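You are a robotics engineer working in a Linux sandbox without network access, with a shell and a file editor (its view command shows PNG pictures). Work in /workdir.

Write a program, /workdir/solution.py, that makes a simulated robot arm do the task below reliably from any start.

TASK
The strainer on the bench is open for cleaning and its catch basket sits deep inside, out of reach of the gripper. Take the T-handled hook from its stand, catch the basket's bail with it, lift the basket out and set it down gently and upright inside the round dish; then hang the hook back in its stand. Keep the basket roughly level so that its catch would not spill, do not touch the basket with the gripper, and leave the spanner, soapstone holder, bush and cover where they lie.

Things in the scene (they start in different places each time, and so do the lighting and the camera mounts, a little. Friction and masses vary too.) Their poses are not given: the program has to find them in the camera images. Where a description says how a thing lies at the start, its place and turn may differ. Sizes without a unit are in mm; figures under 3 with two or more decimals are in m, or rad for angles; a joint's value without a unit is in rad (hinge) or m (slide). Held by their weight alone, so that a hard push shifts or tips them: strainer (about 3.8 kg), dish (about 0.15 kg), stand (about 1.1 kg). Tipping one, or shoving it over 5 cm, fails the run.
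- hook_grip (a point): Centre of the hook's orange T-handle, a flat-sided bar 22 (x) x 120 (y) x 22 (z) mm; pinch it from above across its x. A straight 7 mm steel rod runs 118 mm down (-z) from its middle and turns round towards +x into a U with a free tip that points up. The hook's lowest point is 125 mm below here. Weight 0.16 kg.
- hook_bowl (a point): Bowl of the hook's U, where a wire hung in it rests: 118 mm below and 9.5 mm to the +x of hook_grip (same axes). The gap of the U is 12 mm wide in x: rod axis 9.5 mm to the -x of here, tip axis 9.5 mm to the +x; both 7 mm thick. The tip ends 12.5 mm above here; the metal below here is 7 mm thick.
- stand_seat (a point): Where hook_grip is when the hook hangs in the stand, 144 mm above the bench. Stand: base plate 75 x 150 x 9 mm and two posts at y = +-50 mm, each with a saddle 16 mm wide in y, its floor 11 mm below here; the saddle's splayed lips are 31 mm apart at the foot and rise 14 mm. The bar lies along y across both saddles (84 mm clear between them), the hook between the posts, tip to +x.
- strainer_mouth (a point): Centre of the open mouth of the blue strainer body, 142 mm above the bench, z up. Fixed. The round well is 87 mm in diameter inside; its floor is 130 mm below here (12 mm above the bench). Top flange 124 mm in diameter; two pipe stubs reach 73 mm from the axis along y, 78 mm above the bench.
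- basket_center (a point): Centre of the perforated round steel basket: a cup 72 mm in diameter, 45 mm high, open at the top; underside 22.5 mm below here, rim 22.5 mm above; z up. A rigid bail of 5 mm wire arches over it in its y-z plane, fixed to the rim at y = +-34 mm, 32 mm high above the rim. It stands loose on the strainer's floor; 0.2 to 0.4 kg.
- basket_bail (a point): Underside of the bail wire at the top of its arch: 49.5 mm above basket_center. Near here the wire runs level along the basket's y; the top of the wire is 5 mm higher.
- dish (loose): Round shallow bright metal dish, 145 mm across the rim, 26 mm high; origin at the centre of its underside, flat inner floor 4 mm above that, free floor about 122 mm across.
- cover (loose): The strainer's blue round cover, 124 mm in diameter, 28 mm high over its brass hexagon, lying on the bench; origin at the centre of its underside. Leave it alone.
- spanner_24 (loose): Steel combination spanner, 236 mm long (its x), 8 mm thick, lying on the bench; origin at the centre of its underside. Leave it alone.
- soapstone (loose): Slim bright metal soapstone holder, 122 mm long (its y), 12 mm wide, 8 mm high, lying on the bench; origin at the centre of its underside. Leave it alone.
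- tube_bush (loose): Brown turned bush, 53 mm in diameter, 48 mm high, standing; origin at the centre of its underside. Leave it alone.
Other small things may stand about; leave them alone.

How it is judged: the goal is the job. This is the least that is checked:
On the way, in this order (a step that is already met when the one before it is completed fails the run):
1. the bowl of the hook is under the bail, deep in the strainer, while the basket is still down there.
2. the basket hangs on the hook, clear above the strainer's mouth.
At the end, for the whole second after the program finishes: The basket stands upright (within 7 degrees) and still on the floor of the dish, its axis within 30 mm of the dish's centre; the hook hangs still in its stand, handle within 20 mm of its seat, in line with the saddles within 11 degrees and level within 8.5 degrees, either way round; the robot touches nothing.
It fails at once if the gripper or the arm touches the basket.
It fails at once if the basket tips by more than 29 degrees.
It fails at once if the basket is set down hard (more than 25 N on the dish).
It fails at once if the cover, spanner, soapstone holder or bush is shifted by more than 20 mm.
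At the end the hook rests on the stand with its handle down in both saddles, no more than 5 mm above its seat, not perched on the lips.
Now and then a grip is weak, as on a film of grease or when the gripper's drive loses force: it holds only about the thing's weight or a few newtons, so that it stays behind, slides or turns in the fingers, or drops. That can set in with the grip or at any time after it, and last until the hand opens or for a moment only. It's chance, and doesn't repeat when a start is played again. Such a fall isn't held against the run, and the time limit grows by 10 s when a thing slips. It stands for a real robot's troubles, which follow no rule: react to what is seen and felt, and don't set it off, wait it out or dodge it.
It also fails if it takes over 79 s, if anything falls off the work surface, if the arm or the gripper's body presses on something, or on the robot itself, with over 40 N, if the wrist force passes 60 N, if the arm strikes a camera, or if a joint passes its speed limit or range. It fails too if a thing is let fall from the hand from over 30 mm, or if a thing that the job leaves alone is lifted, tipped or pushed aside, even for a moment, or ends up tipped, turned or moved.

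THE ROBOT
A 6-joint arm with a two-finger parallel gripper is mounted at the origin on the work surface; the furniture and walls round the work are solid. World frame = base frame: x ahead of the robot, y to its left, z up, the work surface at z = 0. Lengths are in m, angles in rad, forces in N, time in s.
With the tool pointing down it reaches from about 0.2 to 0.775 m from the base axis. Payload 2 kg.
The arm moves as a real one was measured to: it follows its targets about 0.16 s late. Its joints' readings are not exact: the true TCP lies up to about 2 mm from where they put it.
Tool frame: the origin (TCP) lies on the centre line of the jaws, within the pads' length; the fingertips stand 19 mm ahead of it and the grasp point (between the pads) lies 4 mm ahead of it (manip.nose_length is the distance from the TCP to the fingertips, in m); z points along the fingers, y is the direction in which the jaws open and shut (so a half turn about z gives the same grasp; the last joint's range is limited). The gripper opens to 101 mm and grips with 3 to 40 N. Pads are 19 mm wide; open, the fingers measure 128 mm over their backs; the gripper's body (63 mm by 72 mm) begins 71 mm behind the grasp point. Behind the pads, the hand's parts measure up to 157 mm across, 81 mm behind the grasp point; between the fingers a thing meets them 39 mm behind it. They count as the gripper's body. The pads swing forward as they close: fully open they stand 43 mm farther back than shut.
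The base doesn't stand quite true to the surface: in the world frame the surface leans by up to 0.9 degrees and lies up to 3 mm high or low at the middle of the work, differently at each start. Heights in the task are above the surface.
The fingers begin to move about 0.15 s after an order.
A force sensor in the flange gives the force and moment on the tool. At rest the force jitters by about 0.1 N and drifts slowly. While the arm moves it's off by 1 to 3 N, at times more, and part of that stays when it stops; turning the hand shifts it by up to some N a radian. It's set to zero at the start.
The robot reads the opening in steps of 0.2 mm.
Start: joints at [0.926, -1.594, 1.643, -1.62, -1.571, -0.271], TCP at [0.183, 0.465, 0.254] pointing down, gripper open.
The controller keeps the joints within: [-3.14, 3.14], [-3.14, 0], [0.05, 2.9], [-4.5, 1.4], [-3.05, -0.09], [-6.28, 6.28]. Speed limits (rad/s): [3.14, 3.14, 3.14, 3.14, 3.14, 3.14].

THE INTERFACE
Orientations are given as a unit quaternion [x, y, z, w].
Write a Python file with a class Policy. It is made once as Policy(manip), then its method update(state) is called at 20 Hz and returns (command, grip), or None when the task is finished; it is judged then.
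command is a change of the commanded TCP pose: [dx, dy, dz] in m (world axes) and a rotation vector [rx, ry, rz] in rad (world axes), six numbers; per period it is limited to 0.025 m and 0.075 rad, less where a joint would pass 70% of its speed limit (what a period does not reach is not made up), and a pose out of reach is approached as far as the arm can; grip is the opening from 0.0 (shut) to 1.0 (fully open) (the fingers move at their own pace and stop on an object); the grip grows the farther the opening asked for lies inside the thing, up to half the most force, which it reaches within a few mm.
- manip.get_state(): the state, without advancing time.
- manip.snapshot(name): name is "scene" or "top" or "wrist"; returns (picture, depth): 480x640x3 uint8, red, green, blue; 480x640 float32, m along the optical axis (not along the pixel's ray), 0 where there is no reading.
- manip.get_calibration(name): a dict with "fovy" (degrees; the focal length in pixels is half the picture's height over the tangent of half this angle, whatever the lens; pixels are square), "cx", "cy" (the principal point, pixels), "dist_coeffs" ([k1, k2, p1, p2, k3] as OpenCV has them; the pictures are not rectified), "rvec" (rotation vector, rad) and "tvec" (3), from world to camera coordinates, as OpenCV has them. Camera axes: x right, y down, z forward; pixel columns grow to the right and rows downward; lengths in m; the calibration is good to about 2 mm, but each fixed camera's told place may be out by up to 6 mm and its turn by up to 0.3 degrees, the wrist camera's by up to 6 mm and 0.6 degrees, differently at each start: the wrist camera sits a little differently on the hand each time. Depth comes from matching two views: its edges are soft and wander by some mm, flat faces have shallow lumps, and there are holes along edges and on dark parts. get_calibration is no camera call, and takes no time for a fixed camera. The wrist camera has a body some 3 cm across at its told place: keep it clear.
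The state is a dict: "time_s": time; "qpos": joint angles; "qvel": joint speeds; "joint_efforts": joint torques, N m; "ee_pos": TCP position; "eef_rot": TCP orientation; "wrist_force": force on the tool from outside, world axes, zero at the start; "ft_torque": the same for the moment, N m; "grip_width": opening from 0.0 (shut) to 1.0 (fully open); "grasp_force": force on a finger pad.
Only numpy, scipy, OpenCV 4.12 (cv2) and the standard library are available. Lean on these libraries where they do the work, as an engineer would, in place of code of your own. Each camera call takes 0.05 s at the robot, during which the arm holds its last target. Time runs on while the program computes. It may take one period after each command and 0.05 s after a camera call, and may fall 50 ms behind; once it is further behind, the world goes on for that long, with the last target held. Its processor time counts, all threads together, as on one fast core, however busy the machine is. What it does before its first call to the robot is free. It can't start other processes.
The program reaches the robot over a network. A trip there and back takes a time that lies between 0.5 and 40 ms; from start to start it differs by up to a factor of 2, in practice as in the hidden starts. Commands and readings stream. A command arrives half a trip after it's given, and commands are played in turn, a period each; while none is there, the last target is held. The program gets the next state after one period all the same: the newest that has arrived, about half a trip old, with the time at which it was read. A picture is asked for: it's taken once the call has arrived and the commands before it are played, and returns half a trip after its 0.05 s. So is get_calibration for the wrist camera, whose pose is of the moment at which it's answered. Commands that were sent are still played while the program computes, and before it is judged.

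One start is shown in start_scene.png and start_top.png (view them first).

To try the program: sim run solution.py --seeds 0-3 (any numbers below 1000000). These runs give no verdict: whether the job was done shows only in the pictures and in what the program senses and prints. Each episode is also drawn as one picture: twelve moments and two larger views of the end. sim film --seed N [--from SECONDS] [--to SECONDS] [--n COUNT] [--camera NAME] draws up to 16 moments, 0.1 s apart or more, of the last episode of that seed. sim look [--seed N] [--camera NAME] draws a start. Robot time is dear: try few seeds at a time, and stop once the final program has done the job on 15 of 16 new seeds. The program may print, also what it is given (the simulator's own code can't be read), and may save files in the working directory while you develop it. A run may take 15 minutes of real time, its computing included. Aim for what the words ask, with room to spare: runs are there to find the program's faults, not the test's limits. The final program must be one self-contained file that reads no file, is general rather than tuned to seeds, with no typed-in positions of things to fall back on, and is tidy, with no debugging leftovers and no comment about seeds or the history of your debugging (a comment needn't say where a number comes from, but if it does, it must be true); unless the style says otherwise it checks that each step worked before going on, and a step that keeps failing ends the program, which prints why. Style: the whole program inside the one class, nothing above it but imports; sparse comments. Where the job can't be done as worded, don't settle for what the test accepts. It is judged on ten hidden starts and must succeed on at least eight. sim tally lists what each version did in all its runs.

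View /workdir/start_scene.png

View /workdir/start_top.png

```bash
cd /workdir; ls -la; sim --help; sim run --help; nproc; python3 -c "import cv2,scipy,numpy;print(cv2.__version__,scipy.__version__,numpy.__version__)"; pip list 2>/dev/null
```

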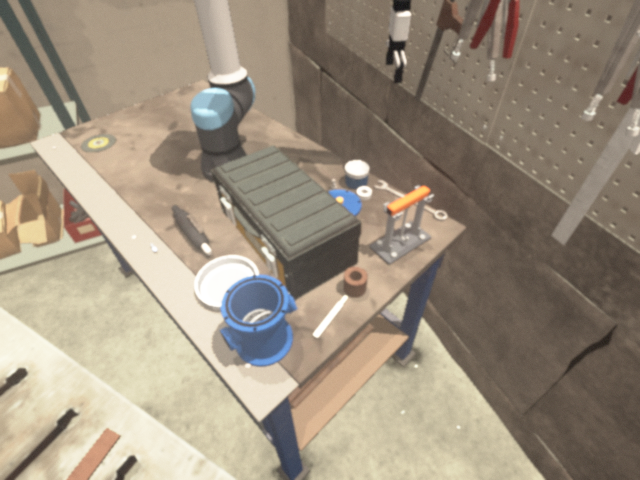

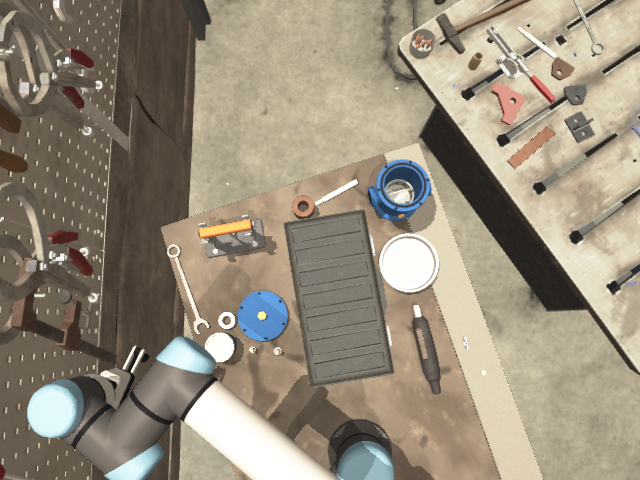

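```text
total 928
drwxr-xr-x  3 agent agent   4096 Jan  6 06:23 .
drwxr-xr-x 23 root  root    4096 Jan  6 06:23 ..
drwxr-xr-x  2 agent agent   4096 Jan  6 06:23 pics
-rw-r--r--  1 agent agent 460690 Jan  1  1970 start_scene.png
-rw-r--r--  1 agent agent 471572 Jan  1  1970 start_top.png
usage: sim [-h] {run,look,film,tally} ...

positional arguments:
  {run,look,film,tally}

options:
  -h, --help            show this help message and exit
usage: sim run [-h] [--seeds SEEDS] [--film] program

positional arguments:
  program

options:
  -h, --help     show this help message and exit
  --seeds SEEDS
  --film
4
4.12.0 1.16.1 2.3.5
```

```bash
cd /workdir; sim look --help; sim film --help; for s in 1 2 3 4 5 6; do sim look --seed $s --camera top; done; sim look --seed 1 --camera wrist; ls pics
```

```text
usage: sim look [-h] [--seed SEED] [--camera CAMERA]

options:
  -h, --help       show this help message and exit
  --seed SEED
  --camera CAMERA
usage: sim film [-h] [--seed SEED] [--from START] [--to STOP] [--n N]
                [--camera CAMERA]

options:
  -h, --help       show this help message and exit
  --seed SEED
  --from START
  --to STOP
  --n N
  --camera CAMERA
picture: /workdir/pics/look_1.png
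picture: /workdir/pics/look_2.png
picture: /workdir/pics/look_3.png
picture: /workdir/pics/look_4.png
picture: /workdir/pics/look_5.png
picture: /workdir/pics/look_6.png
picture: /workdir/pics/look_7.png
look_1.png
look_2.png
look_3.png
look_4.png
look_5.png
look_6.png
look_7.png
```

```bash
cd /workdir; python3 -c "
import cv2,numpy as np
I=[cv2.imread(f'pics/look_{i}.png') for i in range(1,8)]
print([i.shape for i in I])
cv2.imwrite('m.png',np.vstack([np.hstack(I[0:3]),np.hstack(I[3:6])]))"
```

View /workdir/m.png

View /workdir/pics/look_7.png

```text
[(480, 640, 3), (480, 640, 3), (480, 640, 3), (480, 640, 3), (480, 640, 3), (480, 640, 3), (480, 640, 3)]
```

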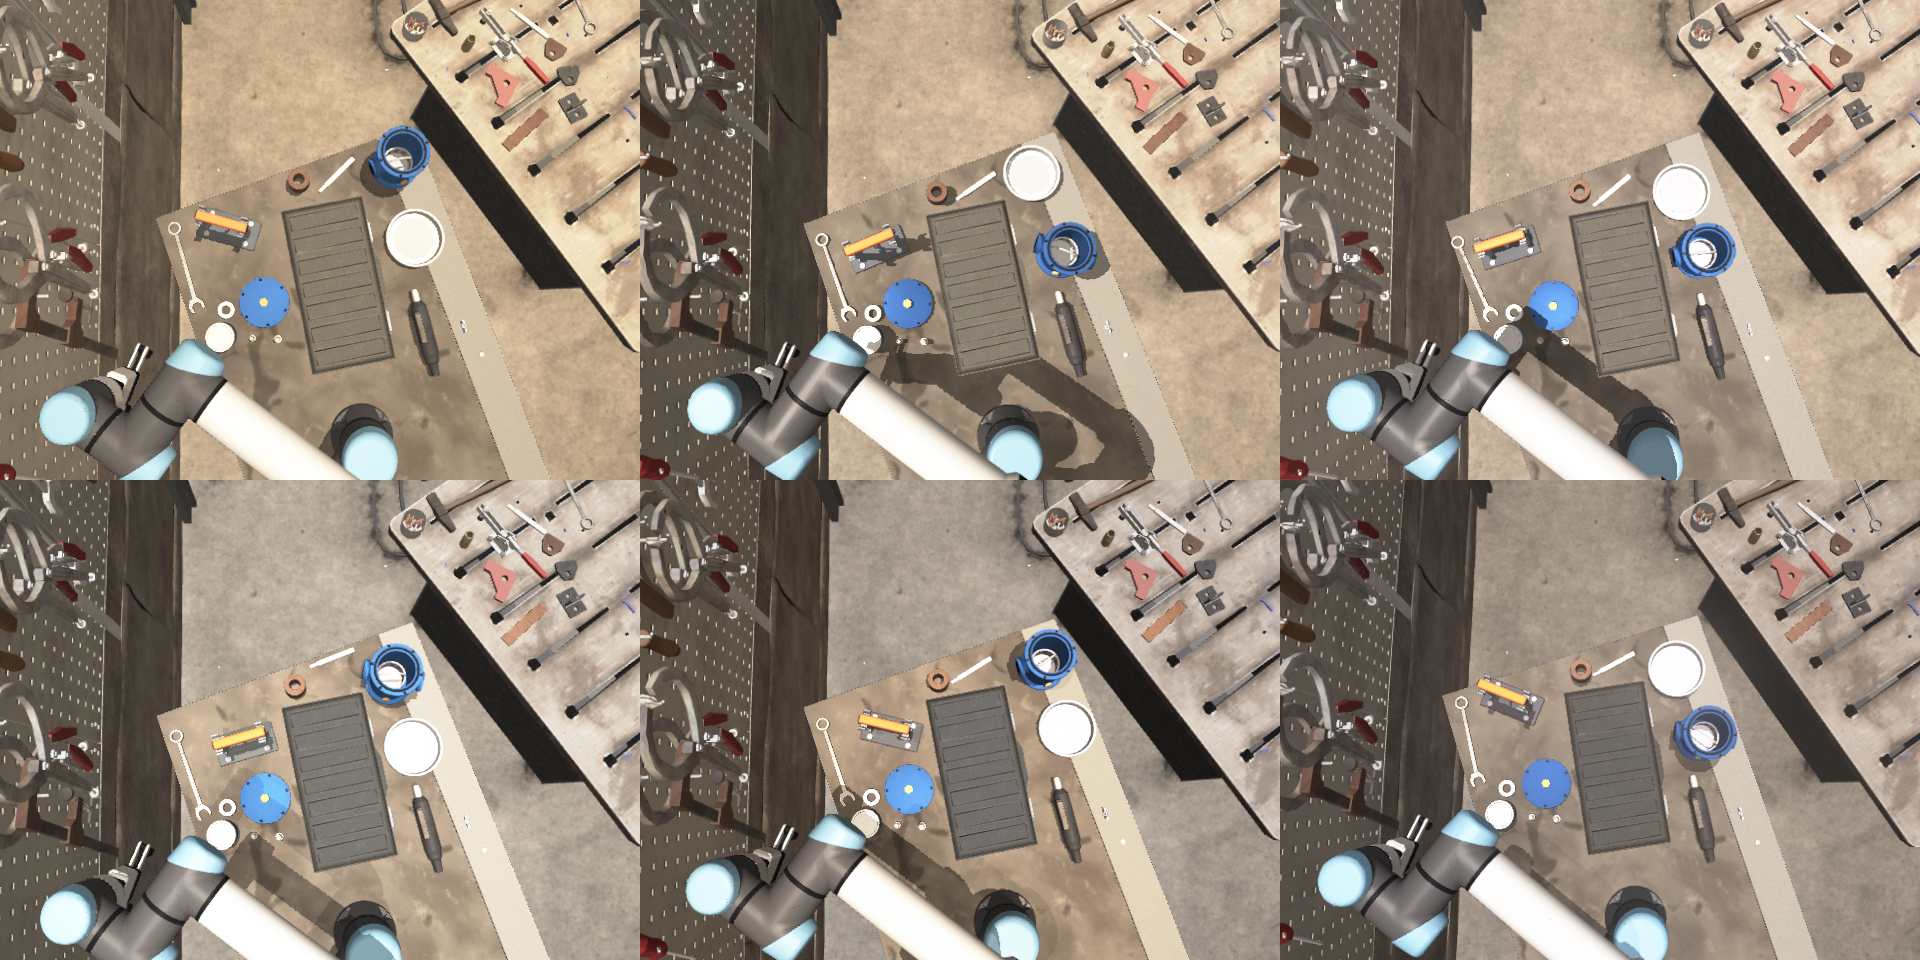

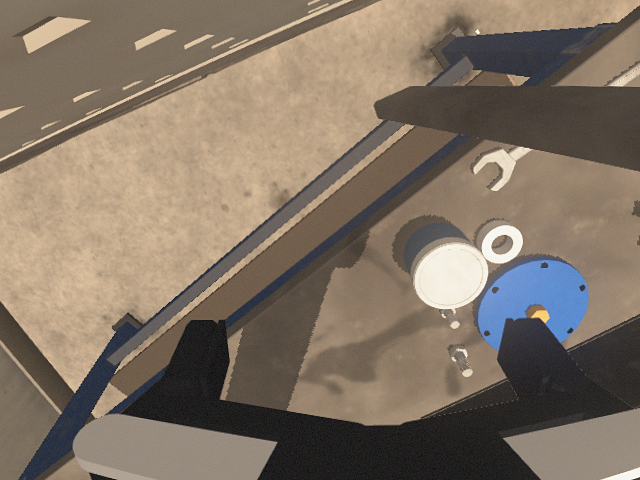

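```bash
cd /workdir; mkdir -p d; cat > cap.py <<'E'
import numpy as np, pickle, time
class Policy:
    def __init__(s,m):
        s.m=m
        print([a for a in dir(m) if not a.startswith('_')], m.nose_length)
    def update(s,st):
        o={'st':st}
        for n in ('top','scene','wrist'):
            o[n]=(s.m.snapshot(n),s.m.get_calibration(n))
            print(n,o[n][1])
        print(st)
        pickle.dump(o,open('/workdir/d/cap_%d.pkl'%int(time.time()*1000),'wb'))
        return None
E
sim run cap.py --seeds 1-2; ls d pics
```

```text
seed 1: ran (1.59 s)
  peaks (forces smoothed over 0.04 s; joint_speed as a share of its limit): {'wrist_N': 0.02, 'joint_speed': 0.0}
  printed:
    ['PlanningError', 'get_calibration', 'get_state', 'nose_length', 'snapshot'] 0.019
    top {'fovy': 46.09596941962161, 'cx': 313.2398843343443, 'cy': 235.71930003011195, 'dist_coeffs': array([-0.04395025,  0.        ,  0.        ,  0.        ,  0.        ]), 'rvec': array([ 2.15416952, -2.19520982,  0.11264677]), 'tvec': array([0.12395591, 0.47964116, 1.36946005])}
    scene {'fovy': 64.57791015500365, 'cx': 319.96628950733157, 'cy': 237.25961504525128, 'dist_coeffs': array([0.01182214, 0.        , 0.        , 0.        , 0.        ]), 'rvec': array([ 2.04577154,  1.2436779 , -0.54103127]), 'tvec': array([-0.35231058, -0.20363933,  1.21063655])}
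    wrist {'fovy': 57.85088348357629, 'cx': 318.10980883305234, 'cy': 242.87215233594293, 'dist_coeffs': array([-0.05533977,  0.        ,  0.        ,  0.        ,  0.        ]), 'rvec': array([-2.66611645,  0.50473002,  0.10947585]), 'tvec': array([0.02021269, 0.37002513, 0.620602  ])}
    {'time_s': 0.0, 'qpos': array([ 0.925704, -1.593888,  1.6434  , -1.620312, -1.5708  , -0.271296]), 'qvel': array([-0.00057662,  0.00029642, -0.0009948 , -0.00027132,  0.00156092,
            0.00132617]), 'joint_efforts': array([-3.31754215e-01, -2.09492875e+01, -2.25388668e+01, -2.42741540e+00,
           -1.25455743e-02,  7.84632691e-03]), 'ee_pos': array([0.18256644, 0.46547554, 0.25398929]), 'eef_rot': array([8.26181650e-01, 5.63403835e-01, 2.32943887e-06, 1.14888312e-06]), 'wrist_force': array([0., 0., 0.]), 'ft_torque': array([0.01379194, 0.00919409, 0.00519695]), 'grasp_force': 0.0, 'grip_width': 0.9997222222222222}
seed 2: ran (1.57 s)
  peaks (forces smoothed over 0.04 s; joint_speed as a share of its limit): {'wrist_N': 0.03, 'joint_speed': 0.0}
  printed:
    ['PlanningError', 'get_calibration', 'get_state', 'nose_length', 'snapshot'] 0.019
    top {'fovy': 46.09596941962161, 'cx': 313.2398843343443, 'cy': 235.71930003011195, 'dist_coeffs': array([-0.04395025,  0.        ,  0.        ,  0.        ,  0.        ]), 'rvec': array([ 2.11295272, -2.1780559 ,  0.12620462]), 'tvec': array([0.13521226, 0.49543427, 1.37925391])}
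    scene {'fovy': 64.57791015500365, 'cx': 319.96628950733157, 'cy': 237.25961504525128, 'dist_coeffs': array([0.01182214, 0.        , 0.        , 0.        , 0.        ]), 'rvec': array([ 2.0249695 ,  1.28423169, -0.52326919]), 'tvec': array([-0.30363524, -0.20558744,  1.20605006])}
    wrist {'fovy': 57.85088348357629, 'cx': 318.10980883305234, 'cy': 242.87215233594293, 'dist_coeffs': array([-0.05533977,  0.        ,  0.        ,  0.        ,  0.        ]), 'rvec': array([-2.66611634,  0.50473008,  0.10947571]), 'tvec': array([0.02021633, 0.37002571, 0.6206005 ])}
    {'time_s': 0.0, 'qpos': array([ 0.925728, -1.593888,  1.643412, -1.6203  , -1.570812, -0.271272]), 'qvel': array([-0.00044694, -0.00063088,  0.0009664 ,  0.00098039,  0.00105927,
           -0.00090279]), 'joint_efforts': array([ 7.02758505e-02, -2.17120999e+01, -2.24952731e+01, -2.39793066e+00,
           -1.19875106e-02, -6.09621355e-03]), 'ee_pos': array([0.1825536 , 0.46547143, 0.25398219]), 'eef_rot': array([ 8.26181650e-01,  5.63403835e-01, -7.10526088e-06,  1.06874812e-05]), 'wrist_force': array([0., 0., 0.]), 'ft_torque': array([-0.00021172,  0.00200367,  0.00151095]), 'grasp_force': 0.0, 'grip_width': 0.9997222222222222}
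2 run
d:
cap_1799216739271.pkl
cap_1799216739638.pkl

pics:
look_1.png
look_2.png
look_3.png
look_4.png
look_5.png
look_6.png
look_7.png
```

```bash
cd /workdir; cat > u.py <<'E'
import numpy as np, cv2, pickle, glob
from scipy.spatial.transform import Rotation as Rot
def KK(c):
    f=240/np.tan(np.radians(c['fovy'])/2); return np.array([[f,0,c['cx']],[0,f,c['cy']],[0,0,1]])
def cloud(dep,c):
    u,v=np.meshgrid(np.arange(640.),np.arange(480.))
    n=cv2.undistortPoints(np.stack([u,v],-1).reshape(-1,1,2),KK(c),c['dist_coeffs']).reshape(480,640,2)
    P=np.dstack([n,np.ones((480,640))])*dep[...,None]
    R=cv2.Rodrigues(c['rvec'])[0]
    W=(P-c['tvec'])@R
    W[dep<=0]=np.nan
    return W
def col(z,a,b):
    im=cv2.applyColorMap(np.clip(np.nan_to_num((z-a)/(b-a))*255,0,255).astype('u1'),cv2.COLORMAP_TURBO); im[np.isnan(z)]=0; return im
E
python3 -c "
from u import *
np.set_printoptions(precision=4,suppress=True)
o=pickle.load(open(sorted(glob.glob('d/cap*'))[0],'rb'))
rows=[]
for n in ('top','scene','wrist'):
    (im,d),c=o[n];W=cloud(d,c)
    R=cv2.Rodrigues(c['rvec'])[0];p=-R.T@c['tvec'];print(n,p)
    rows.append(np.vstack([im[...,::-1],col(W[...,2],-.02,.3)]))
Rt=Rot.from_quat(o['st']['eef_rot']).as_matrix()
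print(Rt, Rt.T@(p-o['st']['ee_pos']), Rt.T@R.T)
cv2.imwrite('m.png',np.hstack(rows))
# height map
H=np.full((600,600),np.nan)
for n in ('top','scene','wrist'):
    (im,d),c=o[n];W=cloud(d,c).reshape(-1,3);W=W[np.isfinite(W[:,0])];W=W[np.argsort(W[:,2])]
    W=W[(W[:,2]>-.05)&(W[:,2]<.9)]
    i=((1.0-W[:,0])/.002).astype(int);j=((.75-W[:,1])/.002).astype(int);k=(i>=0)&(i<600)&(j>=0)&(j<600)
    H2=np.full((600,600),np.nan);H2[i[k],j[k]]=W[k,2];H=np.fmax(H,H2)
im=cv2.resize(col(H,-.02,.7),None,fx=2,fy=2,interpolation=0)
for a in np.arange(-.4,1,.1):
    cv2.putText(im,'%.1f'%a,(0,int((1-a)*1000)),0,.5,(255,255,255));cv2.putText(im,'%.1f'%a,(int((.75-a)*1000),15),0,.5,(255,255,255))
cv2.imwrite('h.png',im)
"
```

View /workdir/m.png

View /workdir/h.png

```text
top [0.3122 0.1016 1.4347]
scene [ 1.0379 -0.1784  0.6929]
wrist [0.1986 0.5628 0.4078]
[[ 0.3652  0.9309  0.    ]
 [ 0.9309 -0.3652 -0.    ]
 [-0.      0.     -1.    ]] [ 0.0964 -0.0206 -0.1538] [[-0.0001 -0.9076 -0.4199]
 [ 1.     -0.0006  0.001 ]
 [-0.0012 -0.4199  0.9076]]
```

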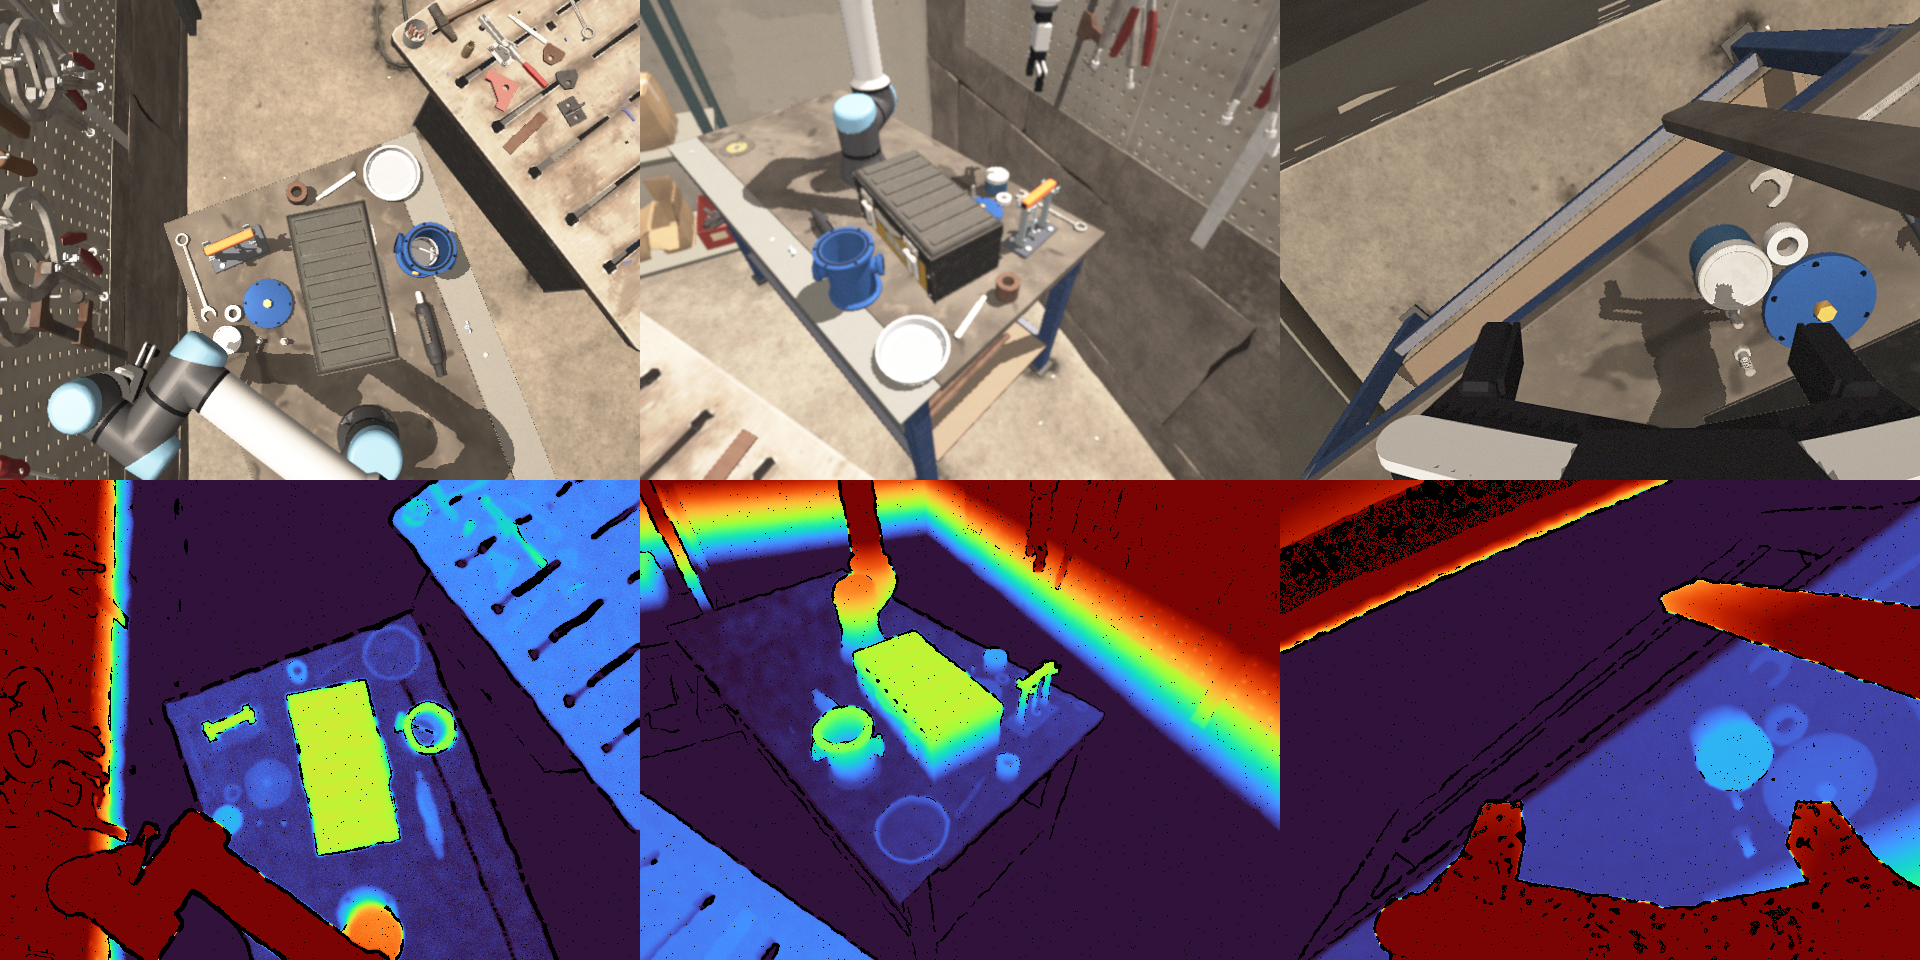

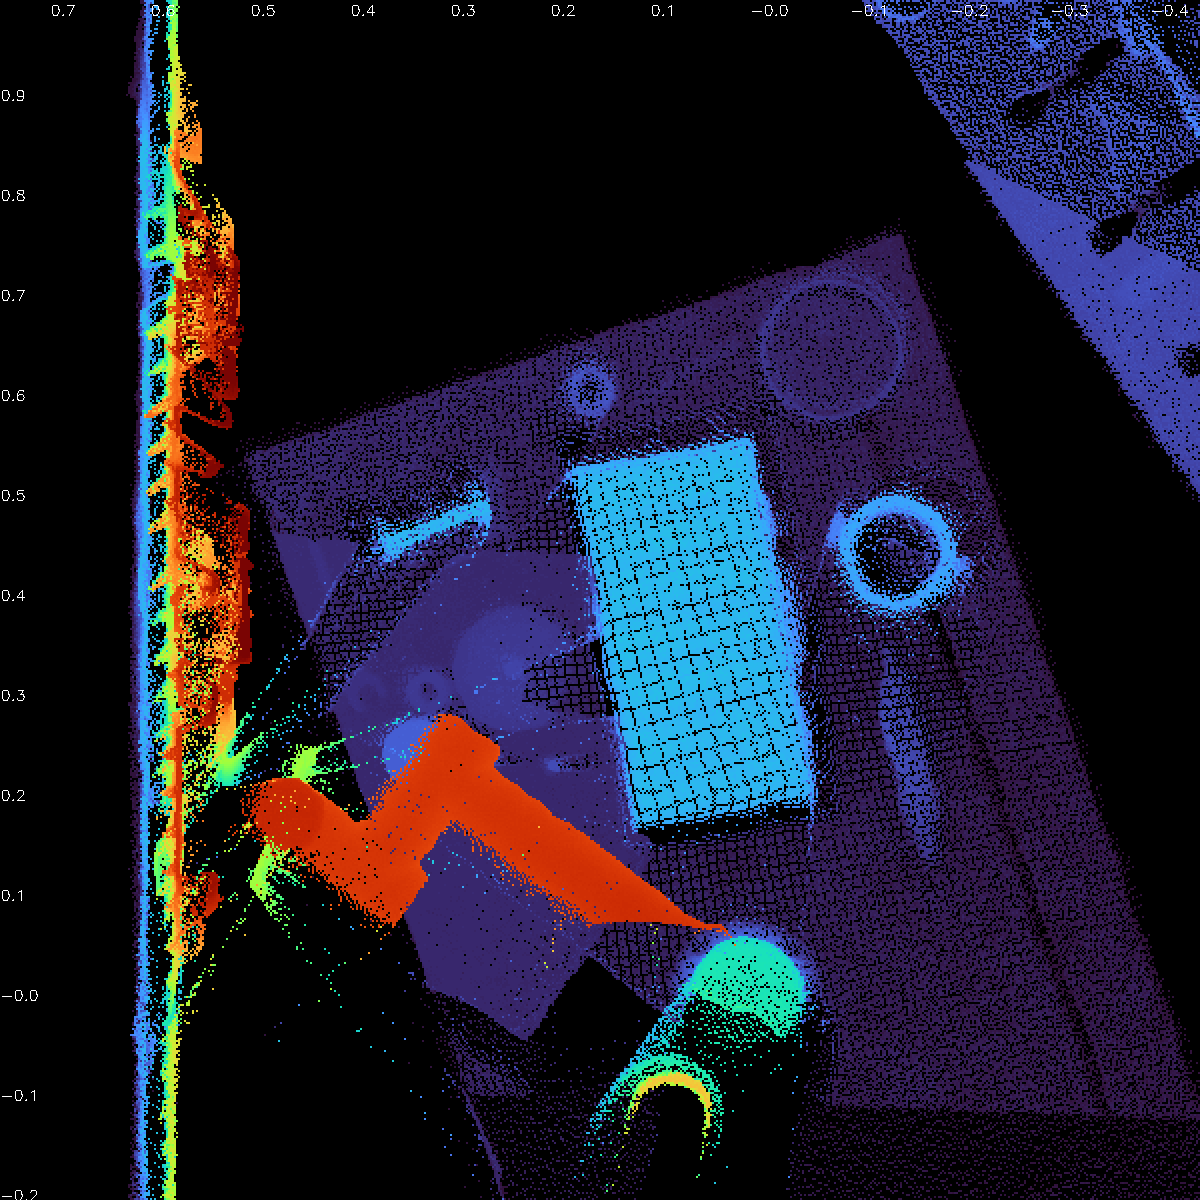

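```bash
cd /workdir; cat > cap2.py <<'E'
import numpy as np, pickle, time, cv2
from scipy.spatial.transform import Rotation as Rot
from scipy.optimize import least_squares
import sys; sys.path.insert(0,'/workdir')
def KK(c):
    f=240/np.tan(np.radians(c['fovy'])/2); return np.array([[f,0,c['cx']],[0,f,c['cy']],[0,0,1]])
def cloud(dep,c):
    u,v=np.meshgrid(np.arange(640.),np.arange(480.))
    n=cv2.undistortPoints(np.stack([u,v],-1).reshape(-1,1,2),KK(c),c['dist_coeffs']).reshape(480,640,2)
    P=np.dstack([n,np.ones((480,640))])*dep[...,None]
    R=cv2.Rodrigues(c['rvec'])[0]
    W=(P-c['tvec'])@R
    W[dep<=0]=np.nan
    return W
class Policy:
    def __init__(s,m):
        s.m=m; s.g=s.run(); s.grip=1.; s.o={}; s.log=[]
    def update(s,st):
        s.st=st
        if hasattr(s,'p'): s.log.append((st,s.p.copy()))
        return next(s.g,None)
    def ori(s,yaw,tilt=0):
        return Rot.from_euler('ZXY',[yaw,np.pi,tilt])
    def move(s,p,yaw=None,tilt=0,v=.3):
        p0,y0,t0=s.p.copy(),s.yaw,s.tilt
        if yaw is None: yaw=y0
        p=np.array(p)
        T=max(1.6*np.linalg.norm(p-p0)/v,1.6*np.hypot(yaw-y0,tilt-t0)/1.4,.4); n=int(np.ceil(T*20))
        for i in range(1,n+1):
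            a=.5-.5*np.cos(np.pi*i/n)
            q=p0+a*(p-p0); y=y0+a*(yaw-y0); t=t0+a*(tilt-t0)
            c=np.r_[q-s.p,(s.ori(y,t)*s.ori(s.yaw,s.tilt).inv()).as_rotvec()]
            s.p,s.yaw,s.tilt=q,y,t
            yield c,s.grip
    def wait(s,t):
        for i in range(int(t*20)): yield np.zeros(6),s.grip
    def snap(s,k,n='wrist'):
        if n=='wrist': yield from s.wait(.5)
        s.o[k]=(s.m.snapshot(n),s.m.get_calibration(n),s.m.get_state())
        print(k,round(s.st['time_s'],2),np.round((s.st['ee_pos']-s.p)*1e3,2),np.round((Rot.from_quat(s.st['eef_rot'])*s.ori(s.yaw,s.tilt).inv()).as_rotvec(),4),s.st['wrist_force'].round(2),s.st['grasp_force'],s.st['grip_width'])
    def run(s):
        s.p=s.st['ee_pos'].copy(); R=Rot.from_quat(s.st['eef_rot']).as_matrix(); s.yaw=np.arctan2(R[1,0],R[0,0]); s.tilt=0
        yield from s.snap('top','top'); yield from s.snap('scene','scene'); yield from s.snap('w0')
        (im,d),c,_=s.o['top']; W=cloud(d,c); h=cv2.cvtColor(im,cv2.COLOR_RGB2HSV)
        z=(W[...,2]>.12)&(W[...,2]<.18)&(W[...,0]>.2)&(W[...,1]<.5)&(W[...,1]>-.3)
        B=W[z&(h[...,0]>98)&(h[...,0]<118)&(h[...,1]>120)]; S=B.mean(0)
        S[:2]=least_squares(lambda c:np.linalg.norm(B[:,:2]-c,axis=1)-.053,S[:2]).x
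        O=W[z&(h[...,0]>5)&(h[...,0]<28)&(h[...,1]>120)&(h[...,2]>170)]; H=O.mean(0)
        a=np.linalg.svd(O[:,:2]-H[:2],full_matrices=False)[2][0]; a*=-np.sign(a[1]); hy=np.arctan2(a[1],a[0])
        print(S,H,hy); s.o['S']=S; s.o['H']=H; s.o['hy']=hy
        yield from s.move(s.p+[0,-.13,0])
        u=lambda y:np.array([np.cos(y),np.sin(y),0])
        for k,(y,t) in enumerate([(0,-.3),(-np.pi/2,0),(-np.pi,-.3)]):
            cam=np.r_[S[:2],.39]+u(y)*(.05 if t==0 else .02)
            p=cam-s.ori(y,t).apply([.0964,-.0206,-.1538])
            yield from s.move(p,y,t)
            yield from s.snap('s%d'%k)
        yield from s.move(np.r_[H[:2],.25]-[.05,0,0],hy-.9)
        yield from s.snap('h0')
        yield from s.move(np.r_[H[:2],.22],hy)
        yield from s.snap('h1')
        s.grip=.5
        yield from s.wait(.5)
        yield from s.snap('h2')
        yield from s.move(np.r_[H[:2],.149],hy,v=.1)
        yield from s.snap('h3')
        s.grip=0
        yield from s.wait(.6)
        yield from s.snap('h4')
        yield from s.move(np.r_[H[:2],.33],hy,v=.15)
        yield from s.snap('h5'); yield from s.snap('sc5','scene')
        yield from s.move(np.r_[S[:2],.33],hy)
        yield from s.snap('h6'); yield from s.snap('sc6','scene')
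        s.o['log']=s.log
        pickle.dump(s.o,open('/workdir/d/b_%d.pkl'%int(time.time()*1000),'wb'))
E
python3 -c "
from scipy.spatial.transform import Rotation as Rot
import numpy as np
for t in (-.3,.3): print(Rot.from_euler('ZXY',[0,np.pi,t]).apply([[-.42,0,.9076],[.0964,-.0206,-.1538]]))"
```

```text
[[-6.69455465e-01 -9.09845107e-17 -7.42944911e-01]
 [ 1.37545445e-01  2.06000000e-02  1.18442604e-01]]
[[-1.33027186e-01 -1.21384772e-16 -9.91181884e-01]
 [ 4.66434298e-02  2.06000000e-02  1.75418900e-01]]
```

```bash
cd /workdir; sed -i 's/(0,-.3),(-np.pi\/2,0),(-np.pi,-.3)/(0,.3),(-np.pi\/2,0),(-np.pi,.3)/' cap2.py; sim run cap2.py --seeds 1-4; ls pics
```

```text
seed 1: ran (26.38 s)
  peaks (forces smoothed over 0.04 s; joint_speed as a share of its limit): {'wrist_N': 4.39, 'joint_speed': 0.46}
  printed:
    top 0.0 [0. 0. 0.] [ 0. -0. -0.] [0. 0. 0.] 0.0 0.9997222222222222
    scene 0.0 [0. 0. 0.] [ 0. -0. -0.] [0. 0. 0.] 0.0 0.9997222222222222
    w0 0.66 [-0.01 -0.01 -0.  ] [-0.  0. -0.] [ 0.12 -0.05 -0.13] 0.0 0.9997222222222222
    [ 0.65811407 -0.09392936  0.13150973] [0.50775434 0.32368728 0.14758818] -1.864564809374406
    s0 5.38 [-0.02  0.02  0.  ] [0. 0. 0.] [-6.25  0.57 -0.63] 0.0 0.9997222222222222
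    s1 7.85 [ 0.   -0.    0.01] [-0.     -0.      0.0002] [-6.6   6.42  0.17] 0.0 0.9997222222222222
    s2 10.32 [-0.01 -0.01  0.01] [-0.     -0.      0.0001] [ 0.88  7.92 -0.72] 0.0 0.9997222222222222
    h0 13.39 [ 0.01 -0.03  0.02] [-0. -0. -0.] [-1.82  8.63  0.14] 0.0 0.9997222222222222
    h1 15.06 [-0.01 -0.02  0.01] [-0.      0.     -0.0003] [-6.1   7.8  -0.07] 0.0 0.9997222222222222
    h2 16.18 [-0.    0.   -0.01] [ 0.  0. -0.] [-6.36  7.67 -0.  ] 0.0 0.5010714285714285
    h3 17.96 [-0.   -0.    0.03] [ 0.  0. -0.] [-5.97  8.26 -0.09] 0.0 0.5010714285714285
    h4 19.18 [ 0.41 -0.09  0.31] [ 0.0001 -0.0012 -0.0002] [-3.95  7.34  2.02] 18.82665753364563 0.213015873015873
    h5 21.75 [-0.04 -0.02 -0.17] [-0.0001  0.0004 -0.    ] [-5.86  7.72 -1.47] 18.419158458709717 0.213015873015873
    sc5 21.75 [-0.04 -0.02 -0.17] [-0.0001  0.0004 -0.    ] [-5.86  7.72 -1.47] 18.419158458709717 0.213015873015873
    h6 24.86 [-0.05  0.02 -0.21] [ 0.0001  0.0005 -0.    ] [-5.69  7.82 -1.28] 18.417013585567474 0.213015873015873
    sc6 24.86 [-0.05  0.02 -0.21] [ 0.0001  0.0005 -0.    ] [-5.69  7.82 -1.28] 18.417013585567474 0.213015873015873
seed 2: stopped at 3.78 s: the arm or the gripper's body pressed on something with over 40 N (arm upper on tool_box_c10) (3.78 s)
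  peaks (forces smoothed over 0.04 s; joint_speed as a share of its limit): {'wrist_N': 1.08, 'joint_speed': 0.35}
  printed:
    top 0.0 [0. 0. 0.] [-0. -0.  0.] [0. 0. 0.] 0.0 0.9997222222222222
    scene 0.0 [0. 0. 0.] [-0. -0.  0.] [0. 0. 0.] 0.0 0.9997222222222222
    w0 0.65 [ 0.01 -0.01 -0.  ] [-0.  0. -0.] [ 0.05 -0.18  0.03] 0.0 0.9997222222222222
    [ 0.44821486 -0.1455646   0.13057843] [0.47551717 0.31441887 0.14942336] -1.1957175188902678
seed 3: stopped at 3.78 s: the arm or the gripper's body pressed on something with over 40 N (arm upper on tool_box_c10) (3.78 s)
  peaks (forces smoothed over 0.04 s; joint_speed as a share of its limit): {'wrist_N': 1.08, 'joint_speed': 0.35}
  printed:
    top 0.0 [0. 0. 0.] [0. 0. 0.] [0. 0. 0.] 0.0 0.9997222222222222
    scene 0.0 [0. 0. 0.] [0. 0. 0.] [0. 0. 0.] 0.0 0.9997222222222222
    w0 0.65 [ 0.01 -0.01 -0.01] [-0. -0. -0.] [-0.22  0.02 -0.1 ] 0.0 0.9997222222222222
    [ 0.44355854 -0.13961187  0.13885866] [0.47223288 0.33374607 0.14675448] -1.2921457716425697
seed 4: ran (25.51 s)
  peaks (forces smoothed over 0.04 s; joint_speed as a share of its limit): {'wrist_N': 4.6, 'joint_speed': 0.47}
  printed:
    top 0.0 [0. 0. 0.] [-0.  0. -0.] [0. 0. 0.] 0.0 0.9997222222222222
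    scene 0.0 [0. 0. 0.] [-0.  0. -0.] [0. 0. 0.] 0.0 0.9997222222222222
    w0 0.64 [0.01 0.   0.01] [-0.  0. -0.] [ 0.04  0.02 -0.03] 0.0 0.9997222222222222
    [ 0.60544587 -0.08043341  0.13652436] [0.46052931 0.28436663 0.14877722] -1.3061489915675633
    s0 5.16 [-0.01  0.02  0.  ] [0. 0. 0.] [ 0.03  4.69 -1.09] 0.0 0.9997222222222222
    s1 7.62 [0.01 0.   0.01] [-0.     -0.      0.0002] [ 5.44  5.02 -0.46] 0.0 0.9997222222222222
    s2 10.08 [0.02 0.   0.03] [-0.     -0.0001  0.0002] [ 6.4  0.6 -1. ] 0.0 0.9997222222222222
    h0 12.89 [ 0.01 -0.02 -0.  ] [-0.  0. -0.] [6.67 3.36 0.2 ] 0.0 0.9997222222222222
    h1 14.56 [0.   0.   0.03] [-0.     -0.     -0.0003] [4.39 5.76 0.28] 0.0 0.9997222222222222
    h2 15.68 [0.   0.   0.01] [-0.  0.  0.] [4.38 5.65 0.56] 0.0 0.5010714285714285
    h3 17.43 [ 0.01 -0.    0.01] [-0.  0.  0.] [4.13 5.42 0.32] 0.0 0.5010714285714285
    h4 18.64 [0.15 0.05 0.25] [ 0.0002 -0.0006  0.    ] [4.54 5.22 2.73] 18.86020928621292 0.213015873015873
    h5 21.21 [-0.04 -0.01 -0.15] [-0.0001  0.0004 -0.    ] [ 3.56  5.49 -1.53] 18.312385976314545 0.213015873015873
    sc5 21.21 [-0.04 -0.01 -0.15] [-0.0001  0.0004 -0.    ] [ 3.56  5.49 -1.53] 18.312385976314545 0.213015873015873
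    h6 24.0 [-0.05  0.03 -0.17] [ 0.0001  0.0004 -0.    ] [ 3.89  5.56 -1.29] 18.313226401805878 0.213015873015873
    sc6 24.0 [-0.05  0.03 -0.17] [ 0.0001  0.0004 -0.    ] [ 3.89  5.56 -1.29] 18.313226401805878 0.213015873015873
seed 1 drawn, picture: /workdir/pics/film_6_1.png
seed 2 drawn, picture: /workdir/pics/film_6_2.png
seed 3 drawn, picture: /workdir/pics/film_6_3.png
seed 4 drawn, picture: /workdir/pics/film_6_4.png
4 run
film_6_1.png
film_6_2.png
film_6_3.png
film_6_4.png
look_1.png
look_2.png
look_3.png
look_4.png
look_5.png
look_6.png
look_7.png
```

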